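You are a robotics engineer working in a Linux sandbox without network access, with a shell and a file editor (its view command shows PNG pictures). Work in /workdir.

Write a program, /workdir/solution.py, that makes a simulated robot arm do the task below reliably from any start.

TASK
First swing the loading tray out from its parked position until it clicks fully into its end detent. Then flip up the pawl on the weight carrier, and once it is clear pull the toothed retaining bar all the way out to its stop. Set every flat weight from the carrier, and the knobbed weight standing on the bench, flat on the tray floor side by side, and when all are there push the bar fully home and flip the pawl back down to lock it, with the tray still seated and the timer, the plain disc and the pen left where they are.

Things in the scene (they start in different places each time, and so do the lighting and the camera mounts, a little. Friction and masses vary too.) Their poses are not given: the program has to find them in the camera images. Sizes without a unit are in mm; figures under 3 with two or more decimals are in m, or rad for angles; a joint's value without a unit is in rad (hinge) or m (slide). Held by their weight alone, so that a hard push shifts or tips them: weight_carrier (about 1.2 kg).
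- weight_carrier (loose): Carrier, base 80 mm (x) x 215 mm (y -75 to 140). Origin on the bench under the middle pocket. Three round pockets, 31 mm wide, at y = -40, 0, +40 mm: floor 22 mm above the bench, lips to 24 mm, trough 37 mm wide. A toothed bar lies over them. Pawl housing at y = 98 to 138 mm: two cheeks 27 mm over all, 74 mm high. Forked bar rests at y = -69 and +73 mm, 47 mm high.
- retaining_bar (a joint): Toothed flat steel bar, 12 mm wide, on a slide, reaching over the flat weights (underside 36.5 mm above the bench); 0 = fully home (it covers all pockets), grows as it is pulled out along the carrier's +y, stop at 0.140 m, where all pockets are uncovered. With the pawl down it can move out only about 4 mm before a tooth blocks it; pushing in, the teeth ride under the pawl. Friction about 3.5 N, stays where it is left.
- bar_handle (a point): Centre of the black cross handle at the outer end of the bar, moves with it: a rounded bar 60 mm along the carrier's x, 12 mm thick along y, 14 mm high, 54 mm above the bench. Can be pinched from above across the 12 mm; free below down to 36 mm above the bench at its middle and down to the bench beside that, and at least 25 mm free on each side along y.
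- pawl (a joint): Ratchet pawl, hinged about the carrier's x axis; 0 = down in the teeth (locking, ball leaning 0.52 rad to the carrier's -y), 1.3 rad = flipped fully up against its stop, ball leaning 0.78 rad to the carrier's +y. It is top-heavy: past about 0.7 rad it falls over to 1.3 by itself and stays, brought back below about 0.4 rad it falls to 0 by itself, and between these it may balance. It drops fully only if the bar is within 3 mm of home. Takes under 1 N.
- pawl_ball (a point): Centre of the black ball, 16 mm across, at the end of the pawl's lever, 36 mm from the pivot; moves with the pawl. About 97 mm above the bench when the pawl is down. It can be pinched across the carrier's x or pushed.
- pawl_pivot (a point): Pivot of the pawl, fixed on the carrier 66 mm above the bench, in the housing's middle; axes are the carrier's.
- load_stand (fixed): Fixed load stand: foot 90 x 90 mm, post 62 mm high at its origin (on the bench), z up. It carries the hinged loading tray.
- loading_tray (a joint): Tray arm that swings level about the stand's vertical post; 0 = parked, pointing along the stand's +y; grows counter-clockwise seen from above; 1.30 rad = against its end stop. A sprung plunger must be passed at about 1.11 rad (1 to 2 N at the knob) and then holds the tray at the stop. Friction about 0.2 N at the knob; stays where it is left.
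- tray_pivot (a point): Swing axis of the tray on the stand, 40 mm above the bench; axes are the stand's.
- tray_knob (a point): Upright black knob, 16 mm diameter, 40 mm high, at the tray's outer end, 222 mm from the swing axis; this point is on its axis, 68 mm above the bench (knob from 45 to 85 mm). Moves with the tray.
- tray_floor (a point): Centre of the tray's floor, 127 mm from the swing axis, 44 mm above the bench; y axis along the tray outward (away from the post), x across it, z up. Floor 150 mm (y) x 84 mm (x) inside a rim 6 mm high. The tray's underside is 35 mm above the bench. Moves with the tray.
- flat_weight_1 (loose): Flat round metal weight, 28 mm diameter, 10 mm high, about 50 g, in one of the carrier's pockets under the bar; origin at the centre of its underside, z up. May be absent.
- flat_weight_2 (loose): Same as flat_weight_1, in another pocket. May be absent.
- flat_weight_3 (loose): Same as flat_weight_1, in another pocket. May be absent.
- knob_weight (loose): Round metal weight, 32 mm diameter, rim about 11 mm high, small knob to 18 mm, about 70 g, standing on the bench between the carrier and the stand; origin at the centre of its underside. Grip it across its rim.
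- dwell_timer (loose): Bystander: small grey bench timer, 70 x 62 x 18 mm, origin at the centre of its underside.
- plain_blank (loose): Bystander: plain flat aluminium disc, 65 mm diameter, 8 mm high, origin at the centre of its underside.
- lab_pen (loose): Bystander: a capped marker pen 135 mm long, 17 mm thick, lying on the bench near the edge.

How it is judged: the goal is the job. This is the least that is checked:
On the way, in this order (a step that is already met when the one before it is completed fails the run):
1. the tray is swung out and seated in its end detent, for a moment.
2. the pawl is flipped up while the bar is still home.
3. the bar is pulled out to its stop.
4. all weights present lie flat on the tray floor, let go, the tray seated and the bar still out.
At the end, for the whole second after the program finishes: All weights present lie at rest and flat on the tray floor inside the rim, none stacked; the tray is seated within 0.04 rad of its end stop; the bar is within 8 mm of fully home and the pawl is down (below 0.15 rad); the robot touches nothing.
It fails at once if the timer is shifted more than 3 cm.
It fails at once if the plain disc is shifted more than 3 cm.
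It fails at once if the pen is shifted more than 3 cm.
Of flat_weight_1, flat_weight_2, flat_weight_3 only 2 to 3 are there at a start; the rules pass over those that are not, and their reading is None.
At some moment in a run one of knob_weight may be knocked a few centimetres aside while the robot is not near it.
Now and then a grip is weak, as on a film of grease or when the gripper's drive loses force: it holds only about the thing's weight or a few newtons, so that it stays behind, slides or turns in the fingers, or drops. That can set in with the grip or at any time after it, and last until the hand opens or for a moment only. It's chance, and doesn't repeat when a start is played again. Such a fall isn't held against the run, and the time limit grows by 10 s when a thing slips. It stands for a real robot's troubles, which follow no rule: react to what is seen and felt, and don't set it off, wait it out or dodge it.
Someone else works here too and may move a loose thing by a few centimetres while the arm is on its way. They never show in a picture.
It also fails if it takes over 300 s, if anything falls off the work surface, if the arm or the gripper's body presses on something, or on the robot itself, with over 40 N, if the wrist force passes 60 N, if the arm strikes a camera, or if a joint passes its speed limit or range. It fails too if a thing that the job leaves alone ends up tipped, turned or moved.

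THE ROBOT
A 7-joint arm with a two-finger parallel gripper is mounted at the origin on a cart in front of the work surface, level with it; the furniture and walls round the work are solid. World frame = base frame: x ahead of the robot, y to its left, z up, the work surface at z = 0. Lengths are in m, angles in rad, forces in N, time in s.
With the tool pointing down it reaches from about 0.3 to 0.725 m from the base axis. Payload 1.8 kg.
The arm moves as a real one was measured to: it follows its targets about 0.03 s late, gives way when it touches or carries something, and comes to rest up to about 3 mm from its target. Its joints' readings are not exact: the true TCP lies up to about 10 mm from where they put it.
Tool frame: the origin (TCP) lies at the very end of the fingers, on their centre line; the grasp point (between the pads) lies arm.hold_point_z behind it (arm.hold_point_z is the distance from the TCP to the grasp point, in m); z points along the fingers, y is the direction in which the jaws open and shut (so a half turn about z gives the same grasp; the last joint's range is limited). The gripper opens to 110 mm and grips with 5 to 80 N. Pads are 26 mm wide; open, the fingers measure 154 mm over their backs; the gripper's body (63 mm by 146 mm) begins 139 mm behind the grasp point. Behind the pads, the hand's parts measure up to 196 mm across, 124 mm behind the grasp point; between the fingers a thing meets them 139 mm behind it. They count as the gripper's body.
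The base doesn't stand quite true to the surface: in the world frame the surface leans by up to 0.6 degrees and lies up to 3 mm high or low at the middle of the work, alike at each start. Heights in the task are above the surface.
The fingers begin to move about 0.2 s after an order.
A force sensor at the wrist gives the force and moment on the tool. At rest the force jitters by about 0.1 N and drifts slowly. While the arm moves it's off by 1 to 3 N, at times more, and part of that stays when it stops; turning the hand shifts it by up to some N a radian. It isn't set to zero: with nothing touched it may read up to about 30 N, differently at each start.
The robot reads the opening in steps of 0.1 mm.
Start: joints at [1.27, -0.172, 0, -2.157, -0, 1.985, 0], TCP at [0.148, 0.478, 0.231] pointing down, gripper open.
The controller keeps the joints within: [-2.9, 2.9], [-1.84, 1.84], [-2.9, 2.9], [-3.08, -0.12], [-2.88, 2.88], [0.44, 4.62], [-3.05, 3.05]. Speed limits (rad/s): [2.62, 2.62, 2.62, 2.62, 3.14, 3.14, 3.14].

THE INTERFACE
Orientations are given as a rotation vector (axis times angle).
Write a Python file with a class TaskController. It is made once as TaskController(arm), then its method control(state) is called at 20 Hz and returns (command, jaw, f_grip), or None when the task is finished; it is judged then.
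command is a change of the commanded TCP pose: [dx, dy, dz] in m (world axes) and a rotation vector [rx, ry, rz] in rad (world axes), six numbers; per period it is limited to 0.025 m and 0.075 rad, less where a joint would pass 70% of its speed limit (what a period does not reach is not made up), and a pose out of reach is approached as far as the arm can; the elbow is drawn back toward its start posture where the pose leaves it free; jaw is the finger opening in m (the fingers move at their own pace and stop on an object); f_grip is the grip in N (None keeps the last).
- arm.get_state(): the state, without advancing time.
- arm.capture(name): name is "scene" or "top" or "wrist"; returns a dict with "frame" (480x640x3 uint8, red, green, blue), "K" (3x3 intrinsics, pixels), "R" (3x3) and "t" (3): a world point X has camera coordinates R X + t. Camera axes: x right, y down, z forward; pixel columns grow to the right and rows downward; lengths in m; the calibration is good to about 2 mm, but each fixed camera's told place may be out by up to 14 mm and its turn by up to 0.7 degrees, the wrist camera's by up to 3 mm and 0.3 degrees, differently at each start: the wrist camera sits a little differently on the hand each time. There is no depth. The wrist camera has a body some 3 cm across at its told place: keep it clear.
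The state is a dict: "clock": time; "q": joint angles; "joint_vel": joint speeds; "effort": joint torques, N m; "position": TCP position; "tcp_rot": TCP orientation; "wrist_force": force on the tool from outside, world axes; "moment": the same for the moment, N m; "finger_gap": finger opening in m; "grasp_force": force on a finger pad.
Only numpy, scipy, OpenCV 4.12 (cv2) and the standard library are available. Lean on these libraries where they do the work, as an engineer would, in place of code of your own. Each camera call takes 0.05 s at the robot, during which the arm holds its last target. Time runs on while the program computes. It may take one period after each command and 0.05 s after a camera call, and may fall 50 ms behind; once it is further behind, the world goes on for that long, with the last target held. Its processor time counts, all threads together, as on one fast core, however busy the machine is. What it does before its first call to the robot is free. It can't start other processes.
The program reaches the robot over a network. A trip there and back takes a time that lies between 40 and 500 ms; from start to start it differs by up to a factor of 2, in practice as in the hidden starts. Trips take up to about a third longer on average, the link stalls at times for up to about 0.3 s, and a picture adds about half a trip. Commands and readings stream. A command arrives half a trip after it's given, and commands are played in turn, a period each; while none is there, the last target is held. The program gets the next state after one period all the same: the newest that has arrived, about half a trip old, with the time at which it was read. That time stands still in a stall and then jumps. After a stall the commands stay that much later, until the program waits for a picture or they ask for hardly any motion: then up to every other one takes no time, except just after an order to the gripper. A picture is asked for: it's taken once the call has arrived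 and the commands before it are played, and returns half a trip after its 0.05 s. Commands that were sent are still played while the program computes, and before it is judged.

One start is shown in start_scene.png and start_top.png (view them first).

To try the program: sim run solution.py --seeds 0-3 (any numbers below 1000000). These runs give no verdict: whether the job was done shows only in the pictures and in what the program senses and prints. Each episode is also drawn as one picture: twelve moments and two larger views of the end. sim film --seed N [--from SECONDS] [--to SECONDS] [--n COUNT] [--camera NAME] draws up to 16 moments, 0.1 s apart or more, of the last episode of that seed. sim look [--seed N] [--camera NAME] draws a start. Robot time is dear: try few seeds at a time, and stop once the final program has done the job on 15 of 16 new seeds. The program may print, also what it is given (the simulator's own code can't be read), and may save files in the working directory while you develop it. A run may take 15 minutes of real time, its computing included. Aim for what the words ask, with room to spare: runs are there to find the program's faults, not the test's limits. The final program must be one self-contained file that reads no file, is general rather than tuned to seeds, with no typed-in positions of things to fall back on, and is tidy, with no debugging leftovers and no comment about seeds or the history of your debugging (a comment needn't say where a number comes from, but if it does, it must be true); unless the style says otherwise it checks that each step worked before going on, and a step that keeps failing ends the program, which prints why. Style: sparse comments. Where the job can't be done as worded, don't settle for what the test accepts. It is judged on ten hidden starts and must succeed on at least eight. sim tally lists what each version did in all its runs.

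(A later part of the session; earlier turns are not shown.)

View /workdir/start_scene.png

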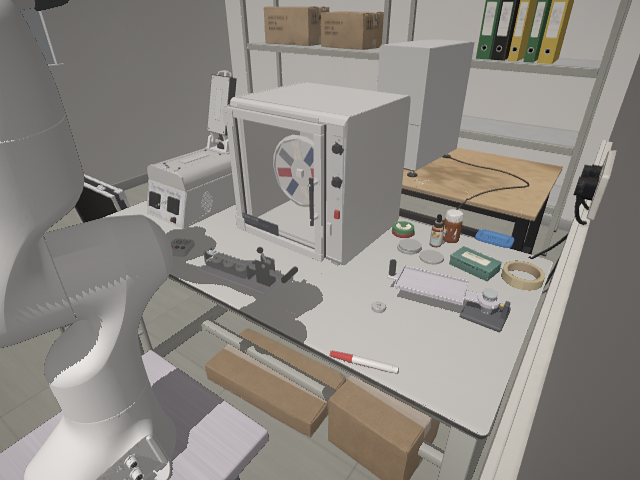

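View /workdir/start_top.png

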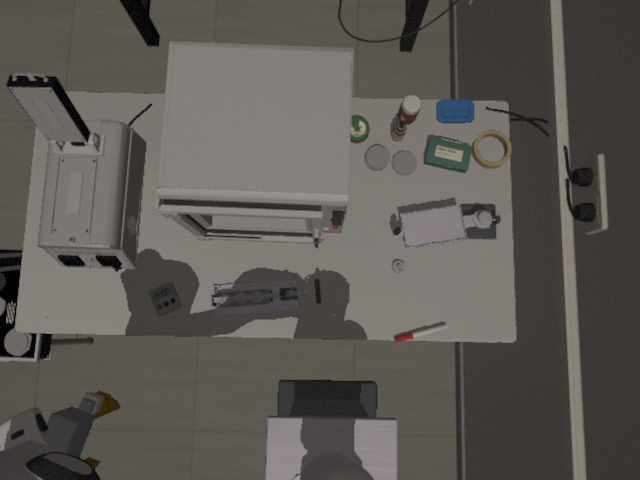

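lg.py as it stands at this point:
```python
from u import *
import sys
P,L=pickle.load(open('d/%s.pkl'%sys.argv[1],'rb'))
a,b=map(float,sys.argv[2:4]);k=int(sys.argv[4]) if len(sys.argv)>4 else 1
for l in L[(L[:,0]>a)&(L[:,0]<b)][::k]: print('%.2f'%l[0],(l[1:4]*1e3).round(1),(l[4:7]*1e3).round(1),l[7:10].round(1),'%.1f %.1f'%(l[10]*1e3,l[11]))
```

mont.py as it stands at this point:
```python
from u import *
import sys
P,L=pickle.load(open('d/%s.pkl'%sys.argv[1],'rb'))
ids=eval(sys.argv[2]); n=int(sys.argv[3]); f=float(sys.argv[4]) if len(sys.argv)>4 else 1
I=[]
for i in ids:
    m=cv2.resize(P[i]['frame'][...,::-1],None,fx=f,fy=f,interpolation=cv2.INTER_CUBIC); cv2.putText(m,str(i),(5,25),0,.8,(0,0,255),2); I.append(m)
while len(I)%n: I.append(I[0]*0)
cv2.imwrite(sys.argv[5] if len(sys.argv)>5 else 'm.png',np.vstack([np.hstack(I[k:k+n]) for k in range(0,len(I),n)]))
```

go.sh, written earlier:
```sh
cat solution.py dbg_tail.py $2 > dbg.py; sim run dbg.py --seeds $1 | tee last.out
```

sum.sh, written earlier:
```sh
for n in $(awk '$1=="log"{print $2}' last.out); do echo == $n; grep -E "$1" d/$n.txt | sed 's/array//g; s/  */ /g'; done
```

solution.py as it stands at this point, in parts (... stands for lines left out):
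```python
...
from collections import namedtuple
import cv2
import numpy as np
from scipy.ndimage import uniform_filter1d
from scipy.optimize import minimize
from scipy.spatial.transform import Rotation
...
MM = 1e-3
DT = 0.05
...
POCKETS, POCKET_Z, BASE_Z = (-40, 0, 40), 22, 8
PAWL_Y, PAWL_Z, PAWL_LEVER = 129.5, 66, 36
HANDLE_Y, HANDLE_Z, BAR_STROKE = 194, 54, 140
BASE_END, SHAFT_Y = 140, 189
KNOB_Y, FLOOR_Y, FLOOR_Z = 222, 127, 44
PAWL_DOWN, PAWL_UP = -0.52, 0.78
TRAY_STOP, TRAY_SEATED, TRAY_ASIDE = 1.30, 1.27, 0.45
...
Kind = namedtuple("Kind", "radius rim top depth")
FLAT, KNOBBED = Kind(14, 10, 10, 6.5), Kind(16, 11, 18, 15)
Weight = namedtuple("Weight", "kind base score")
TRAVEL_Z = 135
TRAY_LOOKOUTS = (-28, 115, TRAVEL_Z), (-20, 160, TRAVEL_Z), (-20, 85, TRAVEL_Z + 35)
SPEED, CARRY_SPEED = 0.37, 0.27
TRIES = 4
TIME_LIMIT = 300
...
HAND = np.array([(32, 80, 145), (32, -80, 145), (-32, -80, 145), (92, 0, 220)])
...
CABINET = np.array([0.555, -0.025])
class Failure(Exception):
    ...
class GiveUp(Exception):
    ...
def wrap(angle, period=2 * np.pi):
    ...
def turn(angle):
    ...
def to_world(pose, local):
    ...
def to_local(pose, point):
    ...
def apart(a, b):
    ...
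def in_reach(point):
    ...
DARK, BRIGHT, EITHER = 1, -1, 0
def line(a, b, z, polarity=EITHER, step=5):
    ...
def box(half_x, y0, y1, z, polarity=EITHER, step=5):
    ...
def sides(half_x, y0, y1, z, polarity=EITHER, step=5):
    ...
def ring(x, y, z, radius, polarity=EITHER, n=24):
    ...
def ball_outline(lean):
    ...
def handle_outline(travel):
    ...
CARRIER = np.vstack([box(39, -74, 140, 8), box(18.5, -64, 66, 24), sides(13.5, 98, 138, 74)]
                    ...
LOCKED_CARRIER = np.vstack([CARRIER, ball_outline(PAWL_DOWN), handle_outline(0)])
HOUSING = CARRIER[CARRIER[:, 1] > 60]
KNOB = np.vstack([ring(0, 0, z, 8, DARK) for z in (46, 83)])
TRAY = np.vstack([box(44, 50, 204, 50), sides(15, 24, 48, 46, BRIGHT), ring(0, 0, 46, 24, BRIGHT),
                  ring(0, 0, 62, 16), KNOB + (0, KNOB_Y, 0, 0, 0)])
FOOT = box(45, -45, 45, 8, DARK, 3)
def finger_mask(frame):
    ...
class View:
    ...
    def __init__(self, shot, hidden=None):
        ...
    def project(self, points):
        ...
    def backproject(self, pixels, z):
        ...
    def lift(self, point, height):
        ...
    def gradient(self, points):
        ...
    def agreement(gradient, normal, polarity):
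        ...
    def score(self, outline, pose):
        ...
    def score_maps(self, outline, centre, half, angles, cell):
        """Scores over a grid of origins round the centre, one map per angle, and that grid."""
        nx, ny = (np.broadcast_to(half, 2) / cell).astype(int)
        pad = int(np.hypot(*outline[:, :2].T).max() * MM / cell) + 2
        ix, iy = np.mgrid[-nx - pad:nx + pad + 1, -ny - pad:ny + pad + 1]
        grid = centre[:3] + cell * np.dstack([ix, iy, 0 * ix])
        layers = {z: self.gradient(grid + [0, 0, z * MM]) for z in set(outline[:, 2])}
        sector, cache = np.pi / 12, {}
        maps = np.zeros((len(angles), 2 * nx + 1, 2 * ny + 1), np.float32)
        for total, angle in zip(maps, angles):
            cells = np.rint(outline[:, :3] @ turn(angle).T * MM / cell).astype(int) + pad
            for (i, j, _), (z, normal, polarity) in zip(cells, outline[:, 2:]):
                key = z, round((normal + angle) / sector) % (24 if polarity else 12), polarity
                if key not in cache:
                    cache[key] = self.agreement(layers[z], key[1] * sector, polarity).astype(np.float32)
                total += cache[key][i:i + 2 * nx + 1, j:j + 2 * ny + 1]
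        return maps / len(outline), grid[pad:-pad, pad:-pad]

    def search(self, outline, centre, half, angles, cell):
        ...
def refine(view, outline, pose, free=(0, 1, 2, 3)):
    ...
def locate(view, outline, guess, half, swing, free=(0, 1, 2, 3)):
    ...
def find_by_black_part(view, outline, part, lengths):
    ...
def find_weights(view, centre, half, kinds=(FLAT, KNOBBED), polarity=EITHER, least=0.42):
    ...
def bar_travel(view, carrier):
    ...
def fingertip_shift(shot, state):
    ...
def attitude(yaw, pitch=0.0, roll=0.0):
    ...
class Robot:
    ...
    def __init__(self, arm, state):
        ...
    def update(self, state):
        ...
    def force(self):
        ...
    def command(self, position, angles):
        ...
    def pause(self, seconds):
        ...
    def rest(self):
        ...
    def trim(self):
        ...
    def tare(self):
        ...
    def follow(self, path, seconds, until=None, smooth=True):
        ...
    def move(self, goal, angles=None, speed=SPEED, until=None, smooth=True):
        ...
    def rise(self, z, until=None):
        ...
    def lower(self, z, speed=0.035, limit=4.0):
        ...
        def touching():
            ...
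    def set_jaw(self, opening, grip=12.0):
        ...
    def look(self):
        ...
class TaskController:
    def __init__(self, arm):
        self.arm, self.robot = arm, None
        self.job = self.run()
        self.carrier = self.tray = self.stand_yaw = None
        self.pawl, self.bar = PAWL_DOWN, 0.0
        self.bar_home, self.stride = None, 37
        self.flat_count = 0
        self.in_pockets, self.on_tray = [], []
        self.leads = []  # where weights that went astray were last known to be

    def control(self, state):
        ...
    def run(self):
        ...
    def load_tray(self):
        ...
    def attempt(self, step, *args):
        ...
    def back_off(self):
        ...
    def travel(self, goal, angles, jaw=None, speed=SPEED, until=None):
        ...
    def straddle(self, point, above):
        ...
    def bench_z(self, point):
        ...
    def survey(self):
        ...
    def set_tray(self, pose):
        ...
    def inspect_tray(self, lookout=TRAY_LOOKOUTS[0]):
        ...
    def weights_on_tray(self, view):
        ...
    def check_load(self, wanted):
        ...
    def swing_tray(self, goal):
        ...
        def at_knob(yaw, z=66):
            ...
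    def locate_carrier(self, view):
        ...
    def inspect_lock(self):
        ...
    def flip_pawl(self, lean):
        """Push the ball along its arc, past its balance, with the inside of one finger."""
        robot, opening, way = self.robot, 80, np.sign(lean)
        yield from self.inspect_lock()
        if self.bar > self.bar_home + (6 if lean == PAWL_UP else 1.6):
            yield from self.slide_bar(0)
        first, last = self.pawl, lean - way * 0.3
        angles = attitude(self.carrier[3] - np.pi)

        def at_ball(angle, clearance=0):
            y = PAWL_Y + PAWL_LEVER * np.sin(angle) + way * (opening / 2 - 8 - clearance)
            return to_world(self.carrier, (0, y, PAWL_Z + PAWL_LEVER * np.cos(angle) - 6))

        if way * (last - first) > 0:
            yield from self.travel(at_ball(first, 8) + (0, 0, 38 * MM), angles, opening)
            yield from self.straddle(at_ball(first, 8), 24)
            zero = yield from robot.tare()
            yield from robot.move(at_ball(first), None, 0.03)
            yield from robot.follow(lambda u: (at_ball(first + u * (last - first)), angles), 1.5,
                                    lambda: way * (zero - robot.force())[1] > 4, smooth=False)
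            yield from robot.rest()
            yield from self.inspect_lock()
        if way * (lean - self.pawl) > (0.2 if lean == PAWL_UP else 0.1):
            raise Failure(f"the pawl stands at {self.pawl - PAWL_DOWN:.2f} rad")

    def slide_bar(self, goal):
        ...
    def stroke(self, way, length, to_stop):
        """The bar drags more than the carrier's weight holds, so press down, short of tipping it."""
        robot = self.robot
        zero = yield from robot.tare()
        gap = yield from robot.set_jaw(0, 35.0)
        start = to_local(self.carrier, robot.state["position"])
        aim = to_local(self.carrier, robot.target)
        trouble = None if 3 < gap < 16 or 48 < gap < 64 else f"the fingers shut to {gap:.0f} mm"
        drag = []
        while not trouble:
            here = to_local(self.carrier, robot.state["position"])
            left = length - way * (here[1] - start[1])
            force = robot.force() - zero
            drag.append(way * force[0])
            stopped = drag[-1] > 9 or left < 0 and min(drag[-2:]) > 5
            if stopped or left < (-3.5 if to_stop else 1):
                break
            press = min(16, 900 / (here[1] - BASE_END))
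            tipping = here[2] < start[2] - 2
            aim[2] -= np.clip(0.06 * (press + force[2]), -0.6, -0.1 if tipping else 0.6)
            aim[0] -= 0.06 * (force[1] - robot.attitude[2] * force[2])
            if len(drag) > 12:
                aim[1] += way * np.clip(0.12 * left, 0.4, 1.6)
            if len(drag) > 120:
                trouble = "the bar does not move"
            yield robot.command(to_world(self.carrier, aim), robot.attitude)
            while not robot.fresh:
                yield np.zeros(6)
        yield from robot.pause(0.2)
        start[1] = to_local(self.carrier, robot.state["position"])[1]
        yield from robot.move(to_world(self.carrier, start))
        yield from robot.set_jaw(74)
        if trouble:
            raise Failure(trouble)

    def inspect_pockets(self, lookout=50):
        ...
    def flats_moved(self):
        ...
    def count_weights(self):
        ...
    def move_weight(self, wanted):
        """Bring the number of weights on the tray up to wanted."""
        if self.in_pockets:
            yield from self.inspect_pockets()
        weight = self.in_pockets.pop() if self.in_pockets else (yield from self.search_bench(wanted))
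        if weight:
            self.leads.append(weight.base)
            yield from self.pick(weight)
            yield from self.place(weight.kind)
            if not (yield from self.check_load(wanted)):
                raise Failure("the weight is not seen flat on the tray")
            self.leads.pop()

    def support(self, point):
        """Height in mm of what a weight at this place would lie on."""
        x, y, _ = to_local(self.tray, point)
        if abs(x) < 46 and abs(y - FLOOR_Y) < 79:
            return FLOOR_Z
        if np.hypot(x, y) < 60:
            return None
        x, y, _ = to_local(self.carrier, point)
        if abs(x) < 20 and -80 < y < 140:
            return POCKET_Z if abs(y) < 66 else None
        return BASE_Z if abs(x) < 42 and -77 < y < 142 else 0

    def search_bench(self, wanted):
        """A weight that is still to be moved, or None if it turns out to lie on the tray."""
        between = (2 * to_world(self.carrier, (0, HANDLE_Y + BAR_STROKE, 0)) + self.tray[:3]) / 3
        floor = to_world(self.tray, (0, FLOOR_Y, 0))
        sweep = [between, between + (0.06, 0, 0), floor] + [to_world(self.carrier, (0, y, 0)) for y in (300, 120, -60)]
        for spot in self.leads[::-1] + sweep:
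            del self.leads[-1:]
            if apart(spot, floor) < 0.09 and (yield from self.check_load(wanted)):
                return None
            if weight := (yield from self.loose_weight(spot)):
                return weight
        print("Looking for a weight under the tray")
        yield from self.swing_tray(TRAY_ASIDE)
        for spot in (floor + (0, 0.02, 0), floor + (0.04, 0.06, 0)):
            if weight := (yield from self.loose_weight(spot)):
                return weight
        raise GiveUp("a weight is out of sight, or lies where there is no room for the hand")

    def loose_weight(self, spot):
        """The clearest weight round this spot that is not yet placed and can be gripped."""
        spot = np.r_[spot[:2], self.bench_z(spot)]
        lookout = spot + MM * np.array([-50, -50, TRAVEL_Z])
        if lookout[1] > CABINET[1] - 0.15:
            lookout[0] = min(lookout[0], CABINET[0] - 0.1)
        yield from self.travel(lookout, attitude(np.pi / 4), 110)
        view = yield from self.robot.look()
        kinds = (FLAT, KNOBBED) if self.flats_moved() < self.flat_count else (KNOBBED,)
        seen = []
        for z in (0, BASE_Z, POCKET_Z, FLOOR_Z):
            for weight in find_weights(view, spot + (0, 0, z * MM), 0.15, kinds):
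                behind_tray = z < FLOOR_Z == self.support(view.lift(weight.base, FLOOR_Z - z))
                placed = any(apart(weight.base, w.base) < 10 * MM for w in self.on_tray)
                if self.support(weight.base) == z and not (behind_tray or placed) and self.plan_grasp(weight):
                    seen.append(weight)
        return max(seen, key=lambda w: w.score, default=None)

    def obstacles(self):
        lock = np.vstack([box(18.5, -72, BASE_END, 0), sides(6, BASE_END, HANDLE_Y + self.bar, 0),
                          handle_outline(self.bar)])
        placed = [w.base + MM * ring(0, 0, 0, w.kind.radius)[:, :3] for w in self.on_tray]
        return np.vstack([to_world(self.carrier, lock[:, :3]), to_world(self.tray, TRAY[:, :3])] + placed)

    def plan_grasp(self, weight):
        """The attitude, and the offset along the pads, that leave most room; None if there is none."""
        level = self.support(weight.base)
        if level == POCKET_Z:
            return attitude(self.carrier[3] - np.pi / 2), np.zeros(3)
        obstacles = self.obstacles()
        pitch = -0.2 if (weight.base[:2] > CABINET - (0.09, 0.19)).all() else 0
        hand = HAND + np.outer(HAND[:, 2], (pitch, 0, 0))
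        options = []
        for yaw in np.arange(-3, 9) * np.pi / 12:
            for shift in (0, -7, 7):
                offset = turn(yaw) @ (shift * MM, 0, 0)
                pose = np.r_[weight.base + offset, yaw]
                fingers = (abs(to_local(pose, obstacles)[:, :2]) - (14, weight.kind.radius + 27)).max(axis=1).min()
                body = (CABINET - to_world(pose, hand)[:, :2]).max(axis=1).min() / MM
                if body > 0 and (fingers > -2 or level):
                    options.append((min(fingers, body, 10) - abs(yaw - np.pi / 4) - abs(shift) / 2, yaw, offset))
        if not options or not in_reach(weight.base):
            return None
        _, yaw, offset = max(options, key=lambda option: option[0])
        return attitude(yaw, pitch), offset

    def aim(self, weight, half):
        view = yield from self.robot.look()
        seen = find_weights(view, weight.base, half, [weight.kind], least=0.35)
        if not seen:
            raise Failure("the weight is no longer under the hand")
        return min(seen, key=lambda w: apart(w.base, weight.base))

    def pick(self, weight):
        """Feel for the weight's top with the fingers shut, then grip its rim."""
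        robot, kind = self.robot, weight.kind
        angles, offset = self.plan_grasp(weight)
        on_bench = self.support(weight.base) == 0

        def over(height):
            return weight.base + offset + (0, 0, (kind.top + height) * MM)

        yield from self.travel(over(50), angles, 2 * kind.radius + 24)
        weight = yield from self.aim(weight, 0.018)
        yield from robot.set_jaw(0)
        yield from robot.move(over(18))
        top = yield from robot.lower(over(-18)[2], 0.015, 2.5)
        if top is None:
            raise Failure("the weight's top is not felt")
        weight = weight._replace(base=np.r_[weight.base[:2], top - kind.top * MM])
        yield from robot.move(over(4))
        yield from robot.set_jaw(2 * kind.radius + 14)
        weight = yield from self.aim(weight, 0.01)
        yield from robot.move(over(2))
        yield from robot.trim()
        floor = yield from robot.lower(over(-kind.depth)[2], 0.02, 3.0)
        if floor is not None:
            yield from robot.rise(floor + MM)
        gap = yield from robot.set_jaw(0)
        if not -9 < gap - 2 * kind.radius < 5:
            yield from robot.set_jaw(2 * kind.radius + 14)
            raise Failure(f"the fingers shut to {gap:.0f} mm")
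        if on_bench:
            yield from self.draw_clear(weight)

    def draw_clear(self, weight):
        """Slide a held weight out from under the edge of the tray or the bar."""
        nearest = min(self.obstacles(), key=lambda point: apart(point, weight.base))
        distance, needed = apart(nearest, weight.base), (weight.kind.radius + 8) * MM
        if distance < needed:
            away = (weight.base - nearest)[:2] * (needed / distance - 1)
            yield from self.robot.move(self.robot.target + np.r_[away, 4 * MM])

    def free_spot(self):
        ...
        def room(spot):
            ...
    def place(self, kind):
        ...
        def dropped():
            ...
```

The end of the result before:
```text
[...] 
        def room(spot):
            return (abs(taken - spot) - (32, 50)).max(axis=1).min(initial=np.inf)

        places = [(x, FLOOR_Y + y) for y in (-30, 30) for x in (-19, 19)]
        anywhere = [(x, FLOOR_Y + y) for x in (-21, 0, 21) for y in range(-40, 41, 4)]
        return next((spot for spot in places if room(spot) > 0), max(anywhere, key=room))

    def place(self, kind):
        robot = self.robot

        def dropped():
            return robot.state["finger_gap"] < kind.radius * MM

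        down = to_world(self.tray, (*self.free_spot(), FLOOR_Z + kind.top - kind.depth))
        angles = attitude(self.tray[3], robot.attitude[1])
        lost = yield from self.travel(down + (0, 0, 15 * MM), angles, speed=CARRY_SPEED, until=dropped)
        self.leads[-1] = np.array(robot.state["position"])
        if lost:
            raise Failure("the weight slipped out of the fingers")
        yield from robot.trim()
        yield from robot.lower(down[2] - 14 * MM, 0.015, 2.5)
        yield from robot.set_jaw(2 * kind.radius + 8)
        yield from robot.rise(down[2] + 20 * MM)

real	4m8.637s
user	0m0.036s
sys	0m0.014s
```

```bash
cd /workdir; grep -E '\[2[3-5]\]' d/r6946.txt; python3 lg.py r6946 121.8 123.6 3; python3 mont.py r6946 '[20,23,24,25,31,37]' 3
```

View /workdir/m.png

```text
 114.0 [23] weights r16 [ 0.5584 -0.332   0.0041] 0.77; r16 [ 0.5684 -0.2377  0.0041] 0.64; r14 [ 0.5458 -0.2079  0.0041] 0.63; r16 [ 0.672  -0.3493  0.0041] 0.47;
 114.0 [23] weights r16 [ 0.5582 -0.3306  0.0121] 0.82; r14 [ 0.5687 -0.2369  0.0121] 0.67; r14 [ 0.5461 -0.2096  0.0121] 0.64; r16 [ 0.6698 -0.3475  0.0121] 0.48;
 114.0 [23] weights r16 [ 0.5579 -0.3281  0.0261] 0.80; r14 [ 0.568  -0.2383  0.0261] 0.71; r14 [ 0.5471 -0.2117  0.0261] 0.62; r16 [ 0.6659 -0.345   0.0261] 0.59;
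 114.0 [23] weights r14 [ 0.5582 -0.3242  0.0481] 0.77; r16 [ 0.659  -0.3409  0.0481] 0.72; r14 [ 0.5668 -0.2416  0.0481] 0.64; r14 [ 0.5482 -0.2154  0.0481] 0.53;
 116.4 [24] weights r16 [ 0.5677 -0.235   0.0041] 0.57;
 119.6 [24] lower (0.0238, array([ 0.5692, -0.2277,  0.0236]))
 120.6 [25] weights r16 [ 0.5678 -0.2348  0.0058] 0.60;
 122.7 [25] lower (0.0152, array([ 0.5697, -0.228 ,  0.015 ]))
121.84 [ 569.6 -228.    26.2] [ 569.6 -228.    25.8] [12.1 -4.4 -3.5] 46.0 0.0
121.99 [ 569.6 -228.    26.2] [ 569.6 -228.    23.8] [11.9 -4.4 -3.3] 46.0 0.0
122.14 [ 569.1 -227.8   24.8] [ 569.6 -228.    20.8] [12.6 -5.  -3.9] 46.0 0.0
122.29 [ 569.4 -227.9   20.8] [ 569.6 -228.    17.8] [12.1 -4.5 -3.8] 46.0 0.0
122.44 [ 569.5 -228.    18. ] [ 569.6 -228.    14.8] [11.7 -4.5 -3.7] 46.0 0.0
122.59 [ 569.7 -228.    15.5] [ 569.6 -228.    11.8] [12.6 -4.6 -6.5] 46.0 1.7
122.74 [ 569.7 -228.    15. ] [ 569.6 -228.    15.7] [12.4 -5.2 -9.7] 46.0 2.9
122.89 [ 570.4 -228.3   16.4] [ 569.6 -228.    16.2] [11.9 -4.6 -4.4] 46.0 0.1
123.04 [ 570.4 -228.3   16.4] [ 569.6 -228.    16.2] [11.6 -4.3 -3.6] 46.0 0.1
123.19 [ 570.4 -228.3   16.4] [ 569.6 -228.    16.2] [11.7 -8.  -9.6] 23.1 5.3
123.34 [ 571.5 -228.7   18.1] [ 569.6 -228.    16.2] [11.5 -3.8 -6.7] 6.5 13.3
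123.49 [ 571.5 -228.7   18.1] [ 569.6 -228.    16.2] [12.  -3.7 -6.9] 6.5 13.2
```

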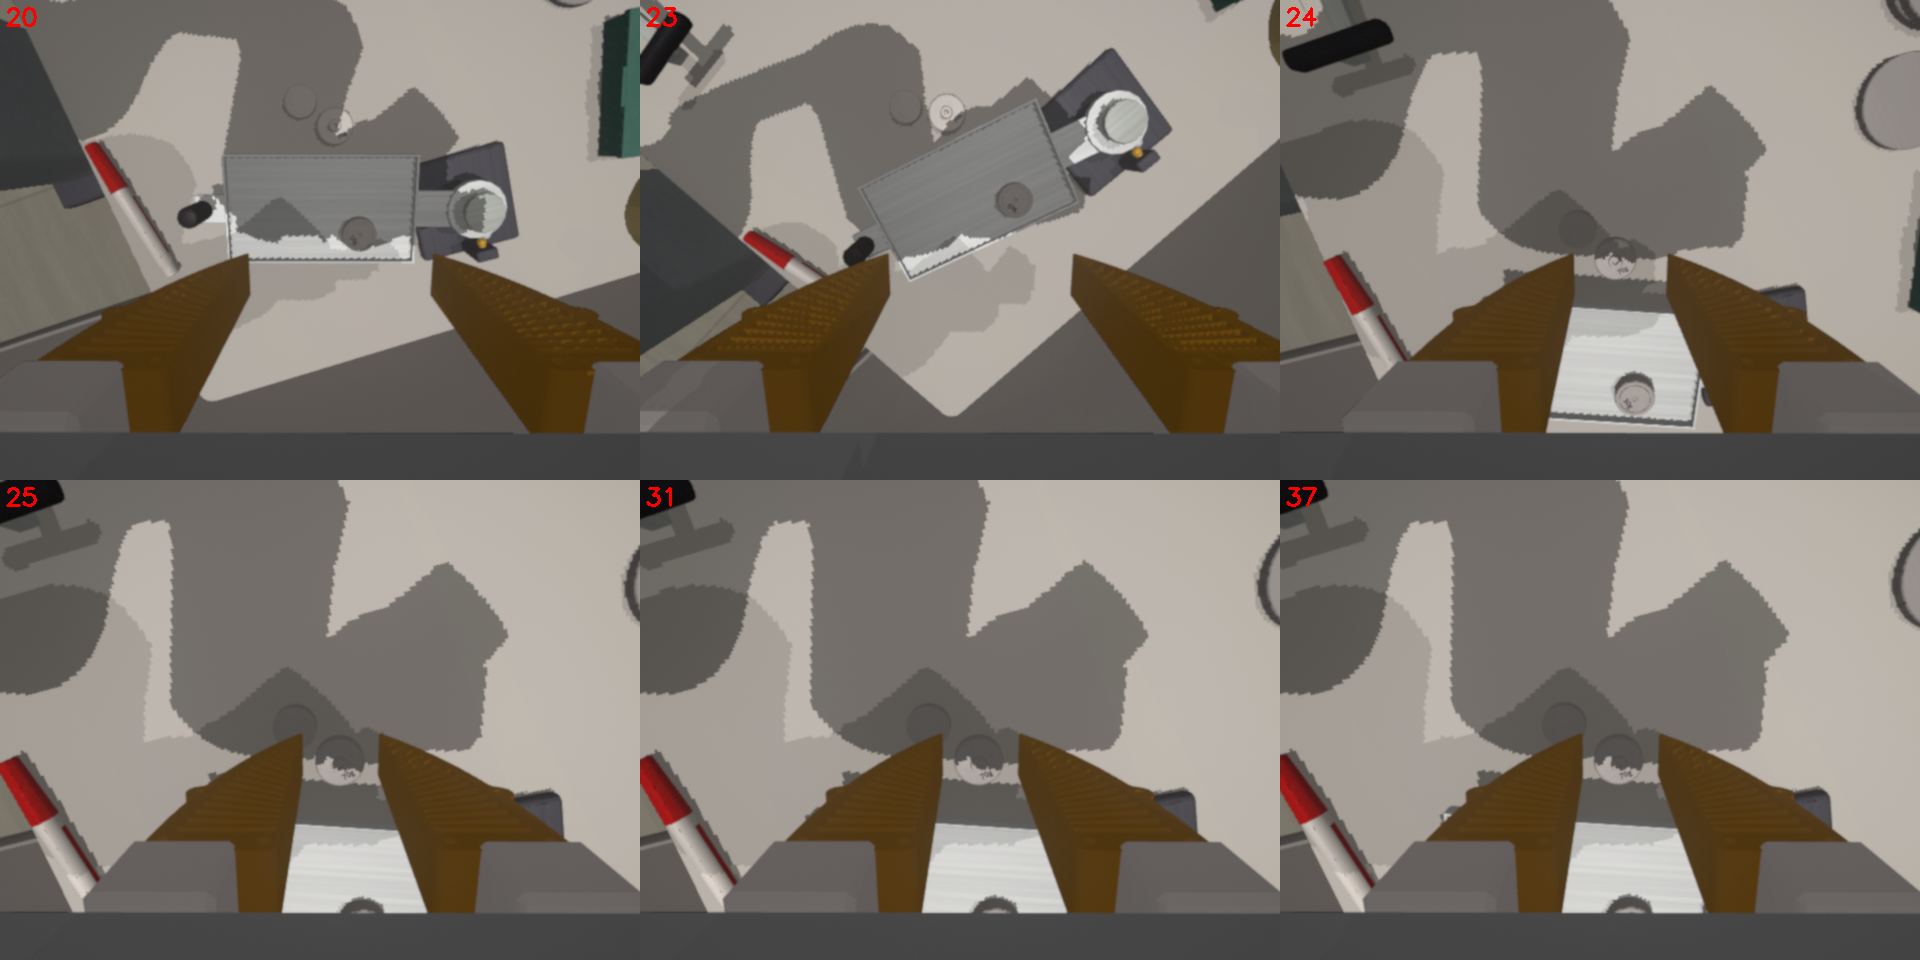

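```bash
cd /workdir; python3 - <<'E'
s=open('solution.py').read()
def R(a,b):
    global s
    assert a in s,a
    s=s.replace(a,b)
def B(a,b,new):
    global s
    i=s.index(a);j=s.index(b,i);s=s[:i]+new+s[j:]
B("def wrap(","def turn(","def wrap(angle):\n    return (angle + np.pi) % (2 * np.pi) - np.pi\n\n\n")
R("self.in_pockets, self.on_tray = [], []","self.in_pockets, self.on_tray, self.loose = [], [], []")
R("        seen = []\n        for z in","        self.loose = []\n        for z in")
R(''' and self.plan_grasp(weight):
                    seen.append(weight)
        return max(seen, key=lambda w: w.score, default=None)''',''':
                    self.loose.append(weight)
        return max(filter(self.plan_grasp, self.loose), key=lambda w: w.score, default=None)''')
B("    def obstacles(","    def plan_grasp",'''    def obstacles(self, weight):
        lock = np.vstack([box(18.5, -72, BASE_END, 0), sides(6, BASE_END, HANDLE_Y + self.bar, 0),
                          handle_outline(self.bar)])
        others = [w.base + MM * ring(0, 0, 0, w.kind.radius)[:, :3] for w in self.on_tray + self.loose
                  if apart(w.base, weight.base) > 15 * MM]
        return np.vstack([to_world(self.carrier, lock[:, :3]), to_world(self.tray, TRAY[:, :3])] + others)

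''')
R("self.obstacles()","self.obstacles(weight)")
R('''        if self.bar > self.bar_home + (6 if lean == PAWL_UP else 1.6):''','''        on_tooth = lean == PAWL_DOWN and 0.1 < self.pawl - PAWL_DOWN < 0.3
        if on_tooth or self.bar > self.bar_home + (6 if lean == PAWL_UP else 2):''')
R('''            if len(drag) > 12:
                aim[1] += way * np.clip(0.12 * left, 0.4, 1.6)
            if len(drag) > 120:
                trouble = "the bar does not move"
''','''            if -force[2] > 0.55 * press:
                aim[1] += way * np.clip(0.12 * left, 0.4, 1.6)
            if len(drag) > 100:
                trouble = "the grip slips or the bar does not move"
''')
R('''        if z < FLOOR_Z''' if False else "z < FLOOR_Z == self.support(view.lift(weight.base, FLOOR_Z - z))","z < FLOOR_Z and self.support(view.lift(weight.base, FLOOR_Z - z)) == FLOOR_Z")
R("sweep = [between, between + (0.06, 0, 0), floor] + [","sweep = [between, between + (0.06, 0, 0), floor]\n        sweep += [")
open('solution.py','w').write(s)
E
time sh go.sh 13-14 dbg_x.py; sh sum.sh 'inspect_lock|stroke|lower \(0' | cut -c1-150
```

```text
seed 13: ran (224.22 s, 16.1 s of it while the program computed)
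  peaks (forces smoothed over 0.04 s; joint_speed as a share of its limit): {'wrist_N': 18.19, 'joint_speed': 0.53}; upsets: ['knob_weight was moved 32 mm at 4.8 s', 'knob_weight knocked at 55.0 s']
  printed:
    INJECT drop 105.7333 [ 0.4759 -0.1686  0.1277]
    106 s, move_weight: the weight slipped out of the fingers
    123 s, move_weight: the fingers shut to 6 mm
    Done: tray seated, 3 weights on it, bar home, pawl down
    log r6946
seed 14: stopped at 251.68 s: the program stopped with an error, or used up its computing time (251.68 s, 22.49 s of it while the program computed)
  peaks (forces smoothed over 0.04 s; joint_speed as a share of its limit): {'wrist_N': 16.26, 'joint_speed': 0.46}; upsets: ['knob_weight knocked at 20.9 s']
  printed:
    Traceback (most recent call last):
      File "/workdir/dbg.py", line 914, in control
        _pk.dump((_P,np.array(_L)),open('d/%s.pkl'%n,'wb')); open('d/%s.txt'%n,'w').write('\n'.join(_O)+'\n')
        ~~~~~~~~^^^^^^^^^^^^^^^^^^^^^^^^^^^^^^^^^^^^^^^^^^^
    OSError: [Errno 27] File too large
    INJECT drop 106.575 [ 0.4785 -0.1715  0.1262]
    107 s, move_weight: the weight slipped out of the fingers
    158 s, move_weight: the fingers shut to 1 mm
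    189 s, move_weight: the fingers shut to 0 mm
    219 s, move_weight: the fingers shut to 1 mm
    251 s, move_weight: the fingers shut to 1 mm
    Stopped: move_weight: the fingers shut to 1 mm (4 tries)
    log r6929
seed 13 drawn, picture: /workdir/pics/film_25_13.png
seed 14 drawn, picture: /workdir/pics/film_25_14.png
2 run
== r6946
 27.6 [4] inspect_lock pawl -0.05 bar -0.9
 35.4 [5] inspect_lock pawl 1.27 bar -0.6
 36.3 [6] inspect_lock pawl 1.27 bar -0.5
 45.9 [6] stroke ('F med', ([ 3. , -0.1, -12. ]), 'max', ([ 3.8, 3.4, 16.9]), 'moved', ([ 0.7, -35.8, -0.2]), 'sink 2.1 gap 57.2')
 51.1 [7] stroke ('F med', ([ 3.5, -0.3, -12.6]), 'max', ([ 4.6, 3. , 16.5]), 'moved', ([ 0.8, -34.2, -0.5]), 'sink 1.4 gap 9.3')
 56.2 [8] stroke ('F med', ([ 3.7, -0.5, -12.2]), 'max', ([ 5.1, 3.1, 17.1]), 'moved', ([ 0.8, -34.4, -0.4]), 'sink 1.6 gap 9.3')
 62.1 [9] stroke ('F med', ([ 3.9, -0.3, -11.5]), 'max', ([ 5.8, 3.8, 16.1]), 'moved', ([ 0.6, -38.2, -0.3]), 'sink 1.9 gap 9.4')
 68.1 [11] inspect_lock pawl 1.27 bar 141.1
 76.4 [14] lower (0.0413, ([0.439 , 0.2296, 0.0413]))
 87.3 [15] lower (0.0532, ([ 0.5567, -0.3231, 0.0532]))
 99.0 [18] lower (0.0418, ([0.4378, 0.2685, 0.0418]))
 118.7 [24] lower (0.0239, ([ 0.5739, -0.2326, 0.0236]))
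 135.5 [30] lower (0.024, ([ 0.576 , -0.2323, 0.0238]))
 143.2 [31] lower (0.0526, ([ 0.5703, -0.2874, 0.0525]))
 153.3 [34] lower (0.0158, ([ 0.5385, -0.2267, 0.0157]))
 160.8 [35] lower (0.0544, ([ 0.5017, -0.3029, 0.0543]))
 171.0 [39] inspect_lock pawl 1.27 bar 141.0
 180.6 [39] stroke ('F med', ([ -4.5, -1.2, -13.3]), 'max', ([ 5.9, 1.7, 15.3]), 'moved', ([-0.7, 35.5, 0.3]), 'sink 0.5 gap 7.3')
 185.7 [40] stroke ('F med', ([ -4. , -1.1, -14.2]), 'max', ([ 5. , 2.4, 15.2]), 'moved', ([-1. , 35.2, 0.3]), 'sink 0.6 gap 6.6')
 190.7 [41] stroke ('F med', ([ -4. , -1.6, -13.4]), 'max', ([ 4.9, 2.6, 15.6]), 'moved', ([-1. , 34.9, 0.3]), 'sink 0.7 gap 6.6')
 196.0 [42] stroke ('F med', ([ -3.7, -1.1, -13.2]), 'max', ([ 6. , 2. , 15.4]), 'moved', ([-0.8, 35.8, 0.2]), 'sink 0.9 gap 54.3')
 199.5 [43] inspect_lock pawl 1.27 bar -0.8
 200.4 [44] inspect_lock pawl 1.27 bar -0.8
 208.3 [45] inspect_lock pawl -0.03 bar -0.5
== r6929
 27.4 [4] inspect_lock pawl -0.03 bar -0.6
 35.4 [5] inspect_lock pawl 1.27 bar -0.8
 36.3 [6] inspect_lock pawl 1.30 bar -0.5
 45.7 [6] stroke ('F med', ([ 3.6, 0.2, -11.4]), 'max', ([ 4.2, 2.2, 15.4]), 'moved', ([ 3.5, -34.8, -0.3]), 'sink 1.6 gap 57.2')
 51.0 [7] stroke ('F med', ([ 3.7, -0.3, -12.8]), 'max', ([ 4.5, 2.9, 16.2]), 'moved', ([ 3.2, -34.5, -0.5]), 'sink 1.1 gap 9.3')
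 56.4 [8] stroke ('F med', ([ 3.9, -0.5, -12.3]), 'max', ([ 4.7, 3.1, 15.7]), 'moved', ([ 3.2, -34.6, -0.3]), 'sink 1.3 gap 9.3')
 62.4 [9] stroke ('F med', ([ 4. , 0. , -11.2]), 'max', ([ 6.1, 3.2, 16. ]), 'moved', ([ 3.3, -36.8, -0.4]), 'sink 1.6 gap 9.4')
 68.0 [11] inspect_lock pawl 1.27 bar 141.2
 76.5 [14] lower (0.041, ([0.4403, 0.206 , 0.041 ]))
 87.5 [15] lower (0.0532, ([ 0.5801, -0.3478, 0.0532]))
 99.5 [18] lower (0.042, ([0.4318, 0.2844, 0.042 ]))
 120.6 [24] lower (0.0239, ([ 0.5612, -0.2225, 0.0236]))
 128.8 [25] lower (0.0525, ([ 0.5888, -0.3111, 0.0524]))
 153.7 [36] lower (0.0283, ([0.4399, 0.4337, 0.0283]))
 156.7 [37] lower (0.0282, ([0.4416, 0.4441, 0.0281]))
 184.7 [48] lower (0.0279, ([0.4353, 0.411 , 0.0279]))
 187.7 [49] lower (0.0278, ([0.4377, 0.4132, 0.0278]))
 215.8 [60] lower (0.0279, ([0.4369, 0.4123, 0.0279]))
 218.2 [61] lower (0.0278, ([0.4386, 0.4138, 0.0277]))
 247.0 [72] lower (0.0279, ([0.4374, 0.4126, 0.0279]))
 249.4 [73] lower (0.0278, ([0.439 , 0.4142, 0.0277]))

real	4m8.748s
user	0m0.028s
sys	0m0.011s
```

```bash
cd /workdir; grep -E '\[(35|36|37|47|48|49|59|60)\]' d/r6929.txt | grep -v 'weights$'; grep -E '\[(2[3-5]|29|3[01])\]' d/r6946.txt; python3 lg.py r6946 120.8 122.6 2; python3 mont.py r6946 '[23,25,31]' 3; rm d/r6929.pkl
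```

View /workdir/m.png

```text
 148.3 [35] weights r16 [0.4392 0.4181 0.0031] 0.44;
 148.3 [35] weights r16 [0.4401 0.4162 0.0111] 0.43;
 148.3 [35] weights r14 [0.4385 0.411  0.0251] 0.43;
 148.3 [35] weights r14 [0.4375 0.4055 0.0471] 0.44;
 150.8 [36] weights r16 [0.4405 0.4348 0.0031] 0.35;
 153.7 [36] lower (0.0283, array([0.4399, 0.4337, 0.0283]))
 154.7 [37] weights r16 [0.4429 0.4446 0.0103] 0.38;
 156.7 [37] lower (0.0282, array([0.4416, 0.4441, 0.0281]))
 179.4 [47] weights r16 [0.4389 0.4188 0.0031] 0.45;
 179.4 [47] weights r16 [0.4388 0.4167 0.0111] 0.46;
 179.4 [47] weights r16 [0.4395 0.4129 0.0251] 0.46;
 179.4 [47] weights r14 [0.4373 0.4061 0.0471] 0.45;
 181.8 [48] weights r16 [0.4366 0.4117 0.0031] 0.37;
 184.7 [48] lower (0.0279, array([0.4353, 0.411 , 0.0279]))
 185.7 [49] weights r16 [0.4377 0.4132 0.0099] 0.41;
 187.7 [49] lower (0.0278, array([0.4377, 0.4132, 0.0278]))
 210.6 [59] weights r16 [0.4398 0.4195 0.0031] 0.43;
 210.6 [59] weights r16 [0.4402 0.4175 0.0111] 0.45;
 210.6 [59] weights r16 [0.4401 0.4134 0.0251] 0.46;
 210.6 [59] weights r14 [0.4401 0.404  0.0471] 0.42;
 213.0 [60] weights r16 [0.4367 0.4122 0.0031] 0.37; r16 [0.4409 0.4356 0.0031] 0.37;
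 215.8 [60] lower (0.0279, array([0.4369, 0.4123, 0.0279]))
 113.7 [23] weights r16 [ 0.5571 -0.3315  0.0029] 0.74; r14 [ 0.5715 -0.2364  0.0029] 0.64; r14 [ 0.5386 -0.2339  0.0029] 0.50; r16 [ 0.6722 -0.3496  0.0029] 0.46;
 113.7 [23] weights r16 [ 0.557  -0.33    0.0109] 0.80; r14 [ 0.5713 -0.2372  0.0109] 0.71; r14 [ 0.5374 -0.2351  0.0109] 0.48; r16 [ 0.67   -0.348   0.0109] 0.48;
 113.7 [23] weights r16 [ 0.5567 -0.3275  0.0249] 0.81; r14 [ 0.5707 -0.2386  0.0249] 0.74; r16 [ 0.6662 -0.3453  0.0249] 0.57; r14 [ 0.5386 -0.2366  0.0249] 0.47;
 113.7 [23] weights r14 [ 0.557  -0.3237  0.0469] 0.74; r16 [ 0.6593 -0.3411  0.0469] 0.70; r14 [ 0.5703 -0.2414  0.0469] 0.62;
 116.0 [24] weights r14 [ 0.5693 -0.2387  0.0029] 0.37;
 118.7 [24] lower (0.0239, array([ 0.5739, -0.2326,  0.0236]))
 119.7 [25] weights r14 [ 0.5718 -0.235   0.0139] 0.43;
 121.7 [25] lower (None, array([ 0.5766, -0.2297,  0.019 ]))
 130.3 [29] weights r16 [ 0.5559 -0.337   0.0026] 0.72; r16 [ 0.5726 -0.2375  0.0026] 0.67; r14 [ 0.5366 -0.2355  0.0026] 0.62; r16 [ 0.6707 -0.3566  0.0026] 0.42;
 130.3 [29] weights r16 [ 0.5561 -0.3344  0.0106] 0.77; r14 [ 0.5712 -0.2373  0.0106] 0.69; r14 [ 0.5371 -0.2347  0.0106] 0.63; r16 [ 0.6691 -0.3541  0.0106] 0.48;
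 130.3 [29] weights r16 [ 0.5565 -0.3301  0.0246] 0.76; r14 [ 0.5712 -0.2374  0.0246] 0.71; r14 [ 0.5386 -0.2341  0.0246] 0.63; r16 [ 0.6652 -0.3498  0.0246] 0.57;
 130.3 [29] weights r14 [ 0.5572 -0.3234  0.0466] 0.72; r16 [ 0.6587 -0.342   0.0466] 0.69; r14 [ 0.5718 -0.2363  0.0466] 0.67; r14 [ 0.541  -0.2341  0.0466] 0.47;
 132.5 [30] weights r16 [ 0.571  -0.2366  0.0026] 0.61;
 135.5 [30] lower (0.024, array([ 0.576 , -0.2323,  0.0238]))
 136.5 [31] weights r16 [ 0.5713 -0.2364  0.006 ] 0.60;
 138.3 [31] lower (None, array([ 0.5762, -0.2316,  0.0112]))
 139.1 [31] pick (0.028200000000000003, array([ 0.5774, -0.2324,  0.0098]))
 143.2 [31] lower (0.0526, array([ 0.5703, -0.2874,  0.0525]))
120.85 [ 576.9 -229.8   25.9] [ 576.7 -230.    25.9] [  9.7 -10.5  -3.3] 42.0 0.0
120.95 [ 576.9 -229.8   25.9] [ 576.7 -230.    25.9] [  9.5 -10.4  -3.3] 42.0 0.0
121.05 [ 576.9 -229.8   25.9] [ 576.7 -230.    25.9] [  9.4 -10.6  -3.3] 42.0 0.0
121.15 [ 576.9 -229.8   25.9] [ 576.7 -230.    25.9] [  9.5 -10.4  -3.3] 42.0 0.0
121.25 [ 576.9 -229.8   25.9] [ 576.7 -230.    24. ] [  9.6 -10.4  -3.3] 42.0 0.0
121.35 [ 576.7 -229.7   25.5] [ 576.7 -230.    22.1] [  9.6 -10.5  -4. ] 42.0 0.0
121.45 [ 576.1 -229.5   23.4] [ 576.7 -230.    20.2] [  9.5 -10.9  -3.5] 42.0 0.0
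121.55 [ 576.4 -229.6   20.9] [ 576.7 -230.    18.3] [  9.2 -10.7  -4.3] 42.0 0.0
121.65 [ 576.6 -229.7   19. ] [ 576.7 -230.    17.4] [  9.8 -10.6  -3.4] 42.0 0.0
121.75 [ 576.6 -229.7   17.6] [ 576.7 -230.    17.4] [ 10.1 -10.7  -3. ] 42.0 0.0
121.85 [ 576.7 -229.7   17.1] [ 576.7 -230.    17.4] [  9.3 -10.5  -3.4] 42.0 0.0
121.95 [ 576.8 -229.8   17.2] [ 576.7 -230.    17.4] [  9.5 -10.5  -3.4] 35.1 0.0
122.05 [ 577.5 -230.    18.1] [ 576.7 -230.    17.4] [ 10.  -10.2  -4.9] 6.8 11.1
122.15 [ 577.5 -230.1   18.2] [ 576.7 -230.    17.4] [  9.3 -10.8  -5.5] 5.6 14.5
122.25 [ 577.5 -230.1   18.2] [ 576.7 -230.    17.4] [  9.3 -10.5  -5.7] 5.6 14.4
122.35 [ 577.5 -230.1   18.2] [ 576.7 -230.    17.4] [  9.1 -10.8  -5.5] 5.6 14.4
122.45 [ 577.5 -230.1   18.2] [ 576.7 -230.    17.4] [  9.1 -10.6  -5.6] 5.6 14.4
122.55 [ 577.5 -230.1   18.1] [ 576.7 -230.    17.4] [  9.5 -10.5  -3.7] 28.2 0.0
```

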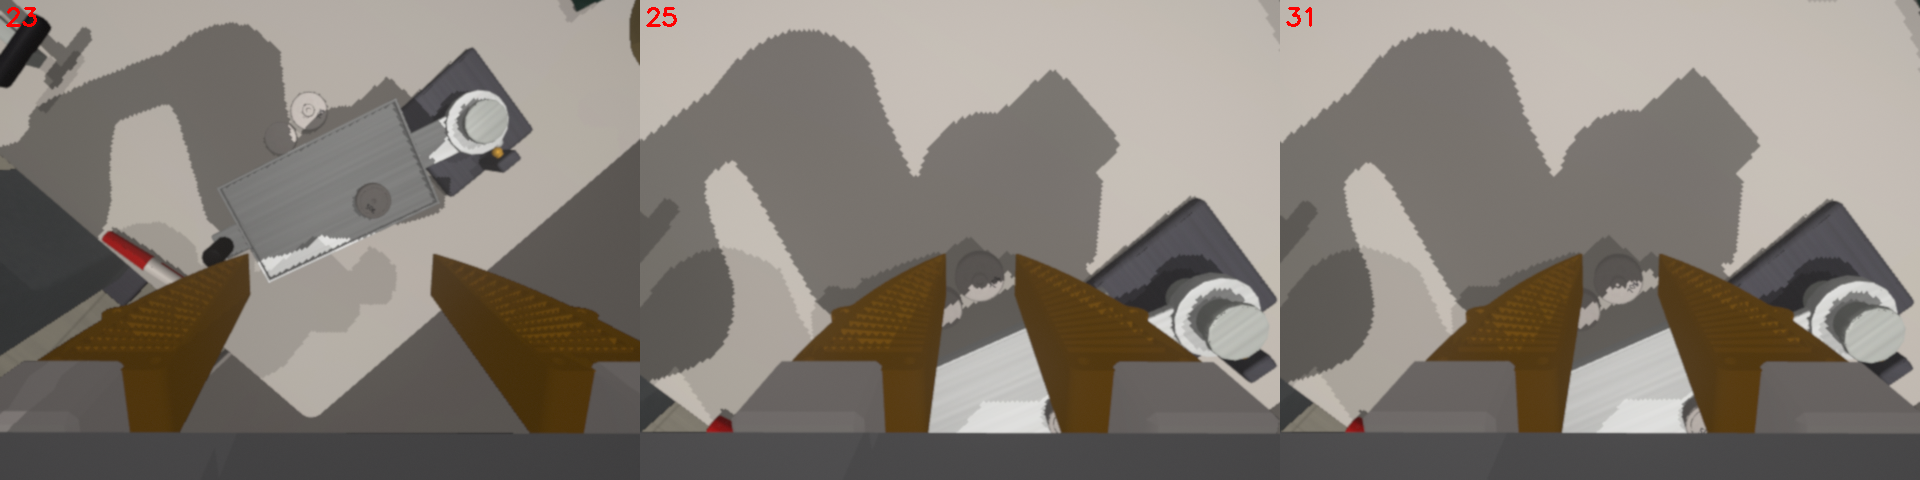

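```bash
cd /workdir; python3 - <<'E'
s=open('solution.py').read()
def R(a,b):
    global s
    assert a in s,a
    s=s.replace(a,b)
def B(a,b,new):
    global s
    i=s.index(a);j=s.index(b,i);s=s[:i]+new+s[j:]
B("        kinds = (FLAT, KNOBBED) if self","    def obstacles(",'''        self.loose = []
        for z in (0, BASE_Z, POCKET_Z, FLOOR_Z):
            for weight in find_weights(view, spot + (0, 0, z * MM), 0.15, self.kinds_left()):
                behind_tray = z < FLOOR_Z and self.support(view.lift(weight.base, FLOOR_Z - z)) == FLOOR_Z
                placed = any(apart(weight.base, w.base) < 10 * MM for w in self.on_tray)
                if self.support(weight.base) == z and not (behind_tray or placed):
                    self.loose.append(weight)
        for weight in sorted(filter(self.plan_grasp, self.loose), key=lambda w: -w.score):
            if weight.score > 0.55:
                return weight
            yield from self.travel(weight.base + (0, 0, 75 * MM), self.plan_grasp(weight)[0], 70)
            if find_weights((yield from self.robot.look()), weight.base, 0.008, least=0.48):
                return weight
        return None

    def kinds_left(self):
        return (FLAT, KNOBBED) if self.flats_moved() < self.flat_count else (KNOBBED,)

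''')
R('''        if abs(x) < 20 and -80 < y < 140:''','''        if y < -75:
            return None
        if abs(x) < 20 and y < BASE_END:''')
R("abs(x) < 42 and -77 < y < 142","abs(x) < 42 and y < BASE_END + 2")
R("would lie on.","would lie on; None where none is sought.")
R("def aim(self, weight, half):","def aim(self, weight, half, kinds):");R("half, [weight.kind], least=0.35)","half, kinds, least=0.35)")
B("    def pick(","    def draw_clear",'''    def pick(self, weight):
        """Feel for the weight's top with the fingers shut, then grip its rim. Returns its kind."""
        robot, level = self.robot, self.support(weight.base)
        angles, offset = self.plan_grasp(weight)

        def over(height):
            return weight.base + offset + (0, 0, (weight.kind.top + height) * MM)

        yield from self.travel(over(50), angles, 56)
        weight = yield from self.aim(weight, 0.018, [FLAT] if level == POCKET_Z else self.kinds_left())
        kind = weight.kind
        yield from robot.set_jaw(0)
        yield from robot.move(over(18))
        top = yield from robot.lower(over(-18)[2], 0.015, 2.5)
        if top is None:
            raise Failure("the weight's top is not felt")
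        weight = weight._replace(base=np.r_[weight.base[:2], top - kind.top * MM])
        yield from robot.move(over(4))
        yield from robot.set_jaw(2 * kind.radius + 14)
        weight = yield from self.aim(weight, 0.01, [kind])
        yield from robot.move(over(2))
        yield from robot.trim()
        floor = yield from robot.lower(over(-kind.depth)[2], 0.02, 3.0)
        if floor is not None:
            yield from robot.rise(floor + MM)
        gap = yield from robot.set_jaw(0)
        # The soft pads make the opening read several millimetres small.
        if not -9 < gap - 2 * kind.radius < 5:
            yield from robot.set_jaw(2 * kind.radius + 14)
            raise Failure(f"the fingers shut to {gap:.0f} mm")
        if level == 0:
            yield from self.draw_clear(weight)
        return kind

''')
R('''            yield from self.pick(weight)
            yield from self.place(weight.kind)''','''            kind = yield from self.pick(weight)
            yield from self.place(kind)''')
R("        nx, ny = (np.broadcast_to(half, 2) / cell).astype(int)\n","        n = int(half / cell)\n");R("-nx - pad:nx + pad + 1, -ny - pad:ny + pad + 1","-n - pad:n + pad + 1, -n - pad:n + pad + 1");R("2 * nx","2 * n");R("2 * ny","2 * n")
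open('solution.py','w').write(s)
d=open('dbg_tail.py').read().replace("_pk.dump((_P,","_pk.dump((_P[:55],");open('dbg_tail.py','w').write(d)
E
time sh go.sh 14 dbg_x.py; time sim run solution.py --seeds 100-107
```

```text
seed 14: ran (251.02 s, 16.59 s of it while the program computed)
  peaks (forces smoothed over 0.04 s; joint_speed as a share of its limit): {'wrist_N': 16.84, 'joint_speed': 0.51}; upsets: ['knob_weight knocked at 20.9 s']
  printed:
    INJECT drop 106.525 [ 0.4785 -0.1717  0.1264]
    107 s, move_weight: the weight slipped out of the fingers
    Looking for a weight under the tray
    Done: tray seated, 3 weights on it, bar home, pawl down
    log r6929
seed 14 drawn, picture: /workdir/pics/film_26_14.png
1 run
seed 100: ran (178.8 s, 8.68 s of it while the program computed)
  peaks (forces smoothed over 0.04 s; joint_speed as a share of its limit): {'wrist_N': 17.42, 'joint_speed': 0.51}; upsets: ['knob_weight knocked at 20.0 s']
  printed:
    Done: tray seated, 3 weights on it, bar home, pawl down
seed 101: ran (177.89 s, 10.79 s of it while the program computed)
  peaks (forces smoothed over 0.04 s; joint_speed as a share of its limit): {'wrist_N': 16.62, 'joint_speed': 0.51}; upsets: ['knob_weight knocked at 31.2 s']
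  printed:
    Done: tray seated, 3 weights on it, bar home, pawl down
seed 102: ran (202.4 s, 10.32 s of it while the program computed)
  peaks (forces smoothed over 0.04 s; joint_speed as a share of its limit): {'wrist_N': 18.81, 'joint_speed': 0.52}; upsets: ['knob_weight was moved 26 mm at 5.4 s', 'knob_weight knocked at 53.3 s']
  printed:
    Done: tray seated, 4 weights on it, bar home, pawl down
seed 103: ran (3.7 s)
  peaks (forces smoothed over 0.04 s; joint_speed as a share of its limit): {'wrist_N': 0.03, 'joint_speed': 0.0}
  printed:
    0 s, survey: the fingertips are not in the wrist picture
    1 s, survey: the fingertips are not in the wrist picture
    1 s, survey: the fingertips are not in the wrist picture
    2 s, survey: the fingertips are not in the wrist picture
    Stopped: survey: the fingertips are not in the wrist picture (4 tries)
seed 104: ran (202.53 s, 9.53 s of it while the program computed)
  peaks (forces smoothed over 0.04 s; joint_speed as a share of its limit): {'wrist_N': 18.51, 'joint_speed': 0.53}; upsets: ['knob_weight knocked at 28.8 s']
  printed:
    Done: tray seated, 4 weights on it, bar home, pawl down
seed 105: ran (181.57 s, 9.19 s of it while the program computed)
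  peaks (forces smoothed over 0.04 s; joint_speed as a share of its limit): {'wrist_N': 18.34, 'joint_speed': 0.53}; upsets: ['knob_weight was moved 29 mm at 5.1 s', 'knob_weight knocked at 45.8 s']
  printed:
    Done: tray seated, 3 weights on it, bar home, pawl down
seed 106: ran (3.75 s)
  peaks (forces smoothed over 0.04 s; joint_speed as a share of its limit): {'wrist_N': 0.03, 'joint_speed': 0.0}
  printed:
    0 s, survey: the fingertips are not in the wrist picture
    1 s, survey: the fingertips are not in the wrist picture
    1 s, survey: the fingertips are not in the wrist picture
    2 s, survey: the fingertips are not in the wrist picture
    Stopped: survey: the fingertips are not in the wrist picture (4 tries)
seed 107: ran (180.31 s, 9.29 s of it while the program computed)
  peaks (forces smoothed over 0.04 s; joint_speed as a share of its limit): {'wrist_N': 16.84, 'joint_speed': 0.51}; upsets: ['knob_weight knocked at 18.9 s']
  printed:
    Done: tray seated, 3 weights on it, bar home, pawl down
seed 100 drawn, picture: /workdir/pics/film_34_100.png
seed 101 drawn, picture: /workdir/pics/film_34_101.png
seed 102 drawn, picture: /workdir/pics/film_34_102.png
seed 103 drawn, picture: /workdir/pics/film_34_103.png
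seed 104 drawn, picture: /workdir/pics/film_34_104.png
seed 105 drawn, picture: /workdir/pics/film_34_105.png
seed 106 drawn, picture: /workdir/pics/film_34_106.png
seed 107 drawn, picture: /workdir/pics/film_34_107.png
8 run

real	3m45.351s
user	0m0.034s
sys	0m0.011s

real	5m56.520s
user	0m0.034s
sys	0m0.000s
```

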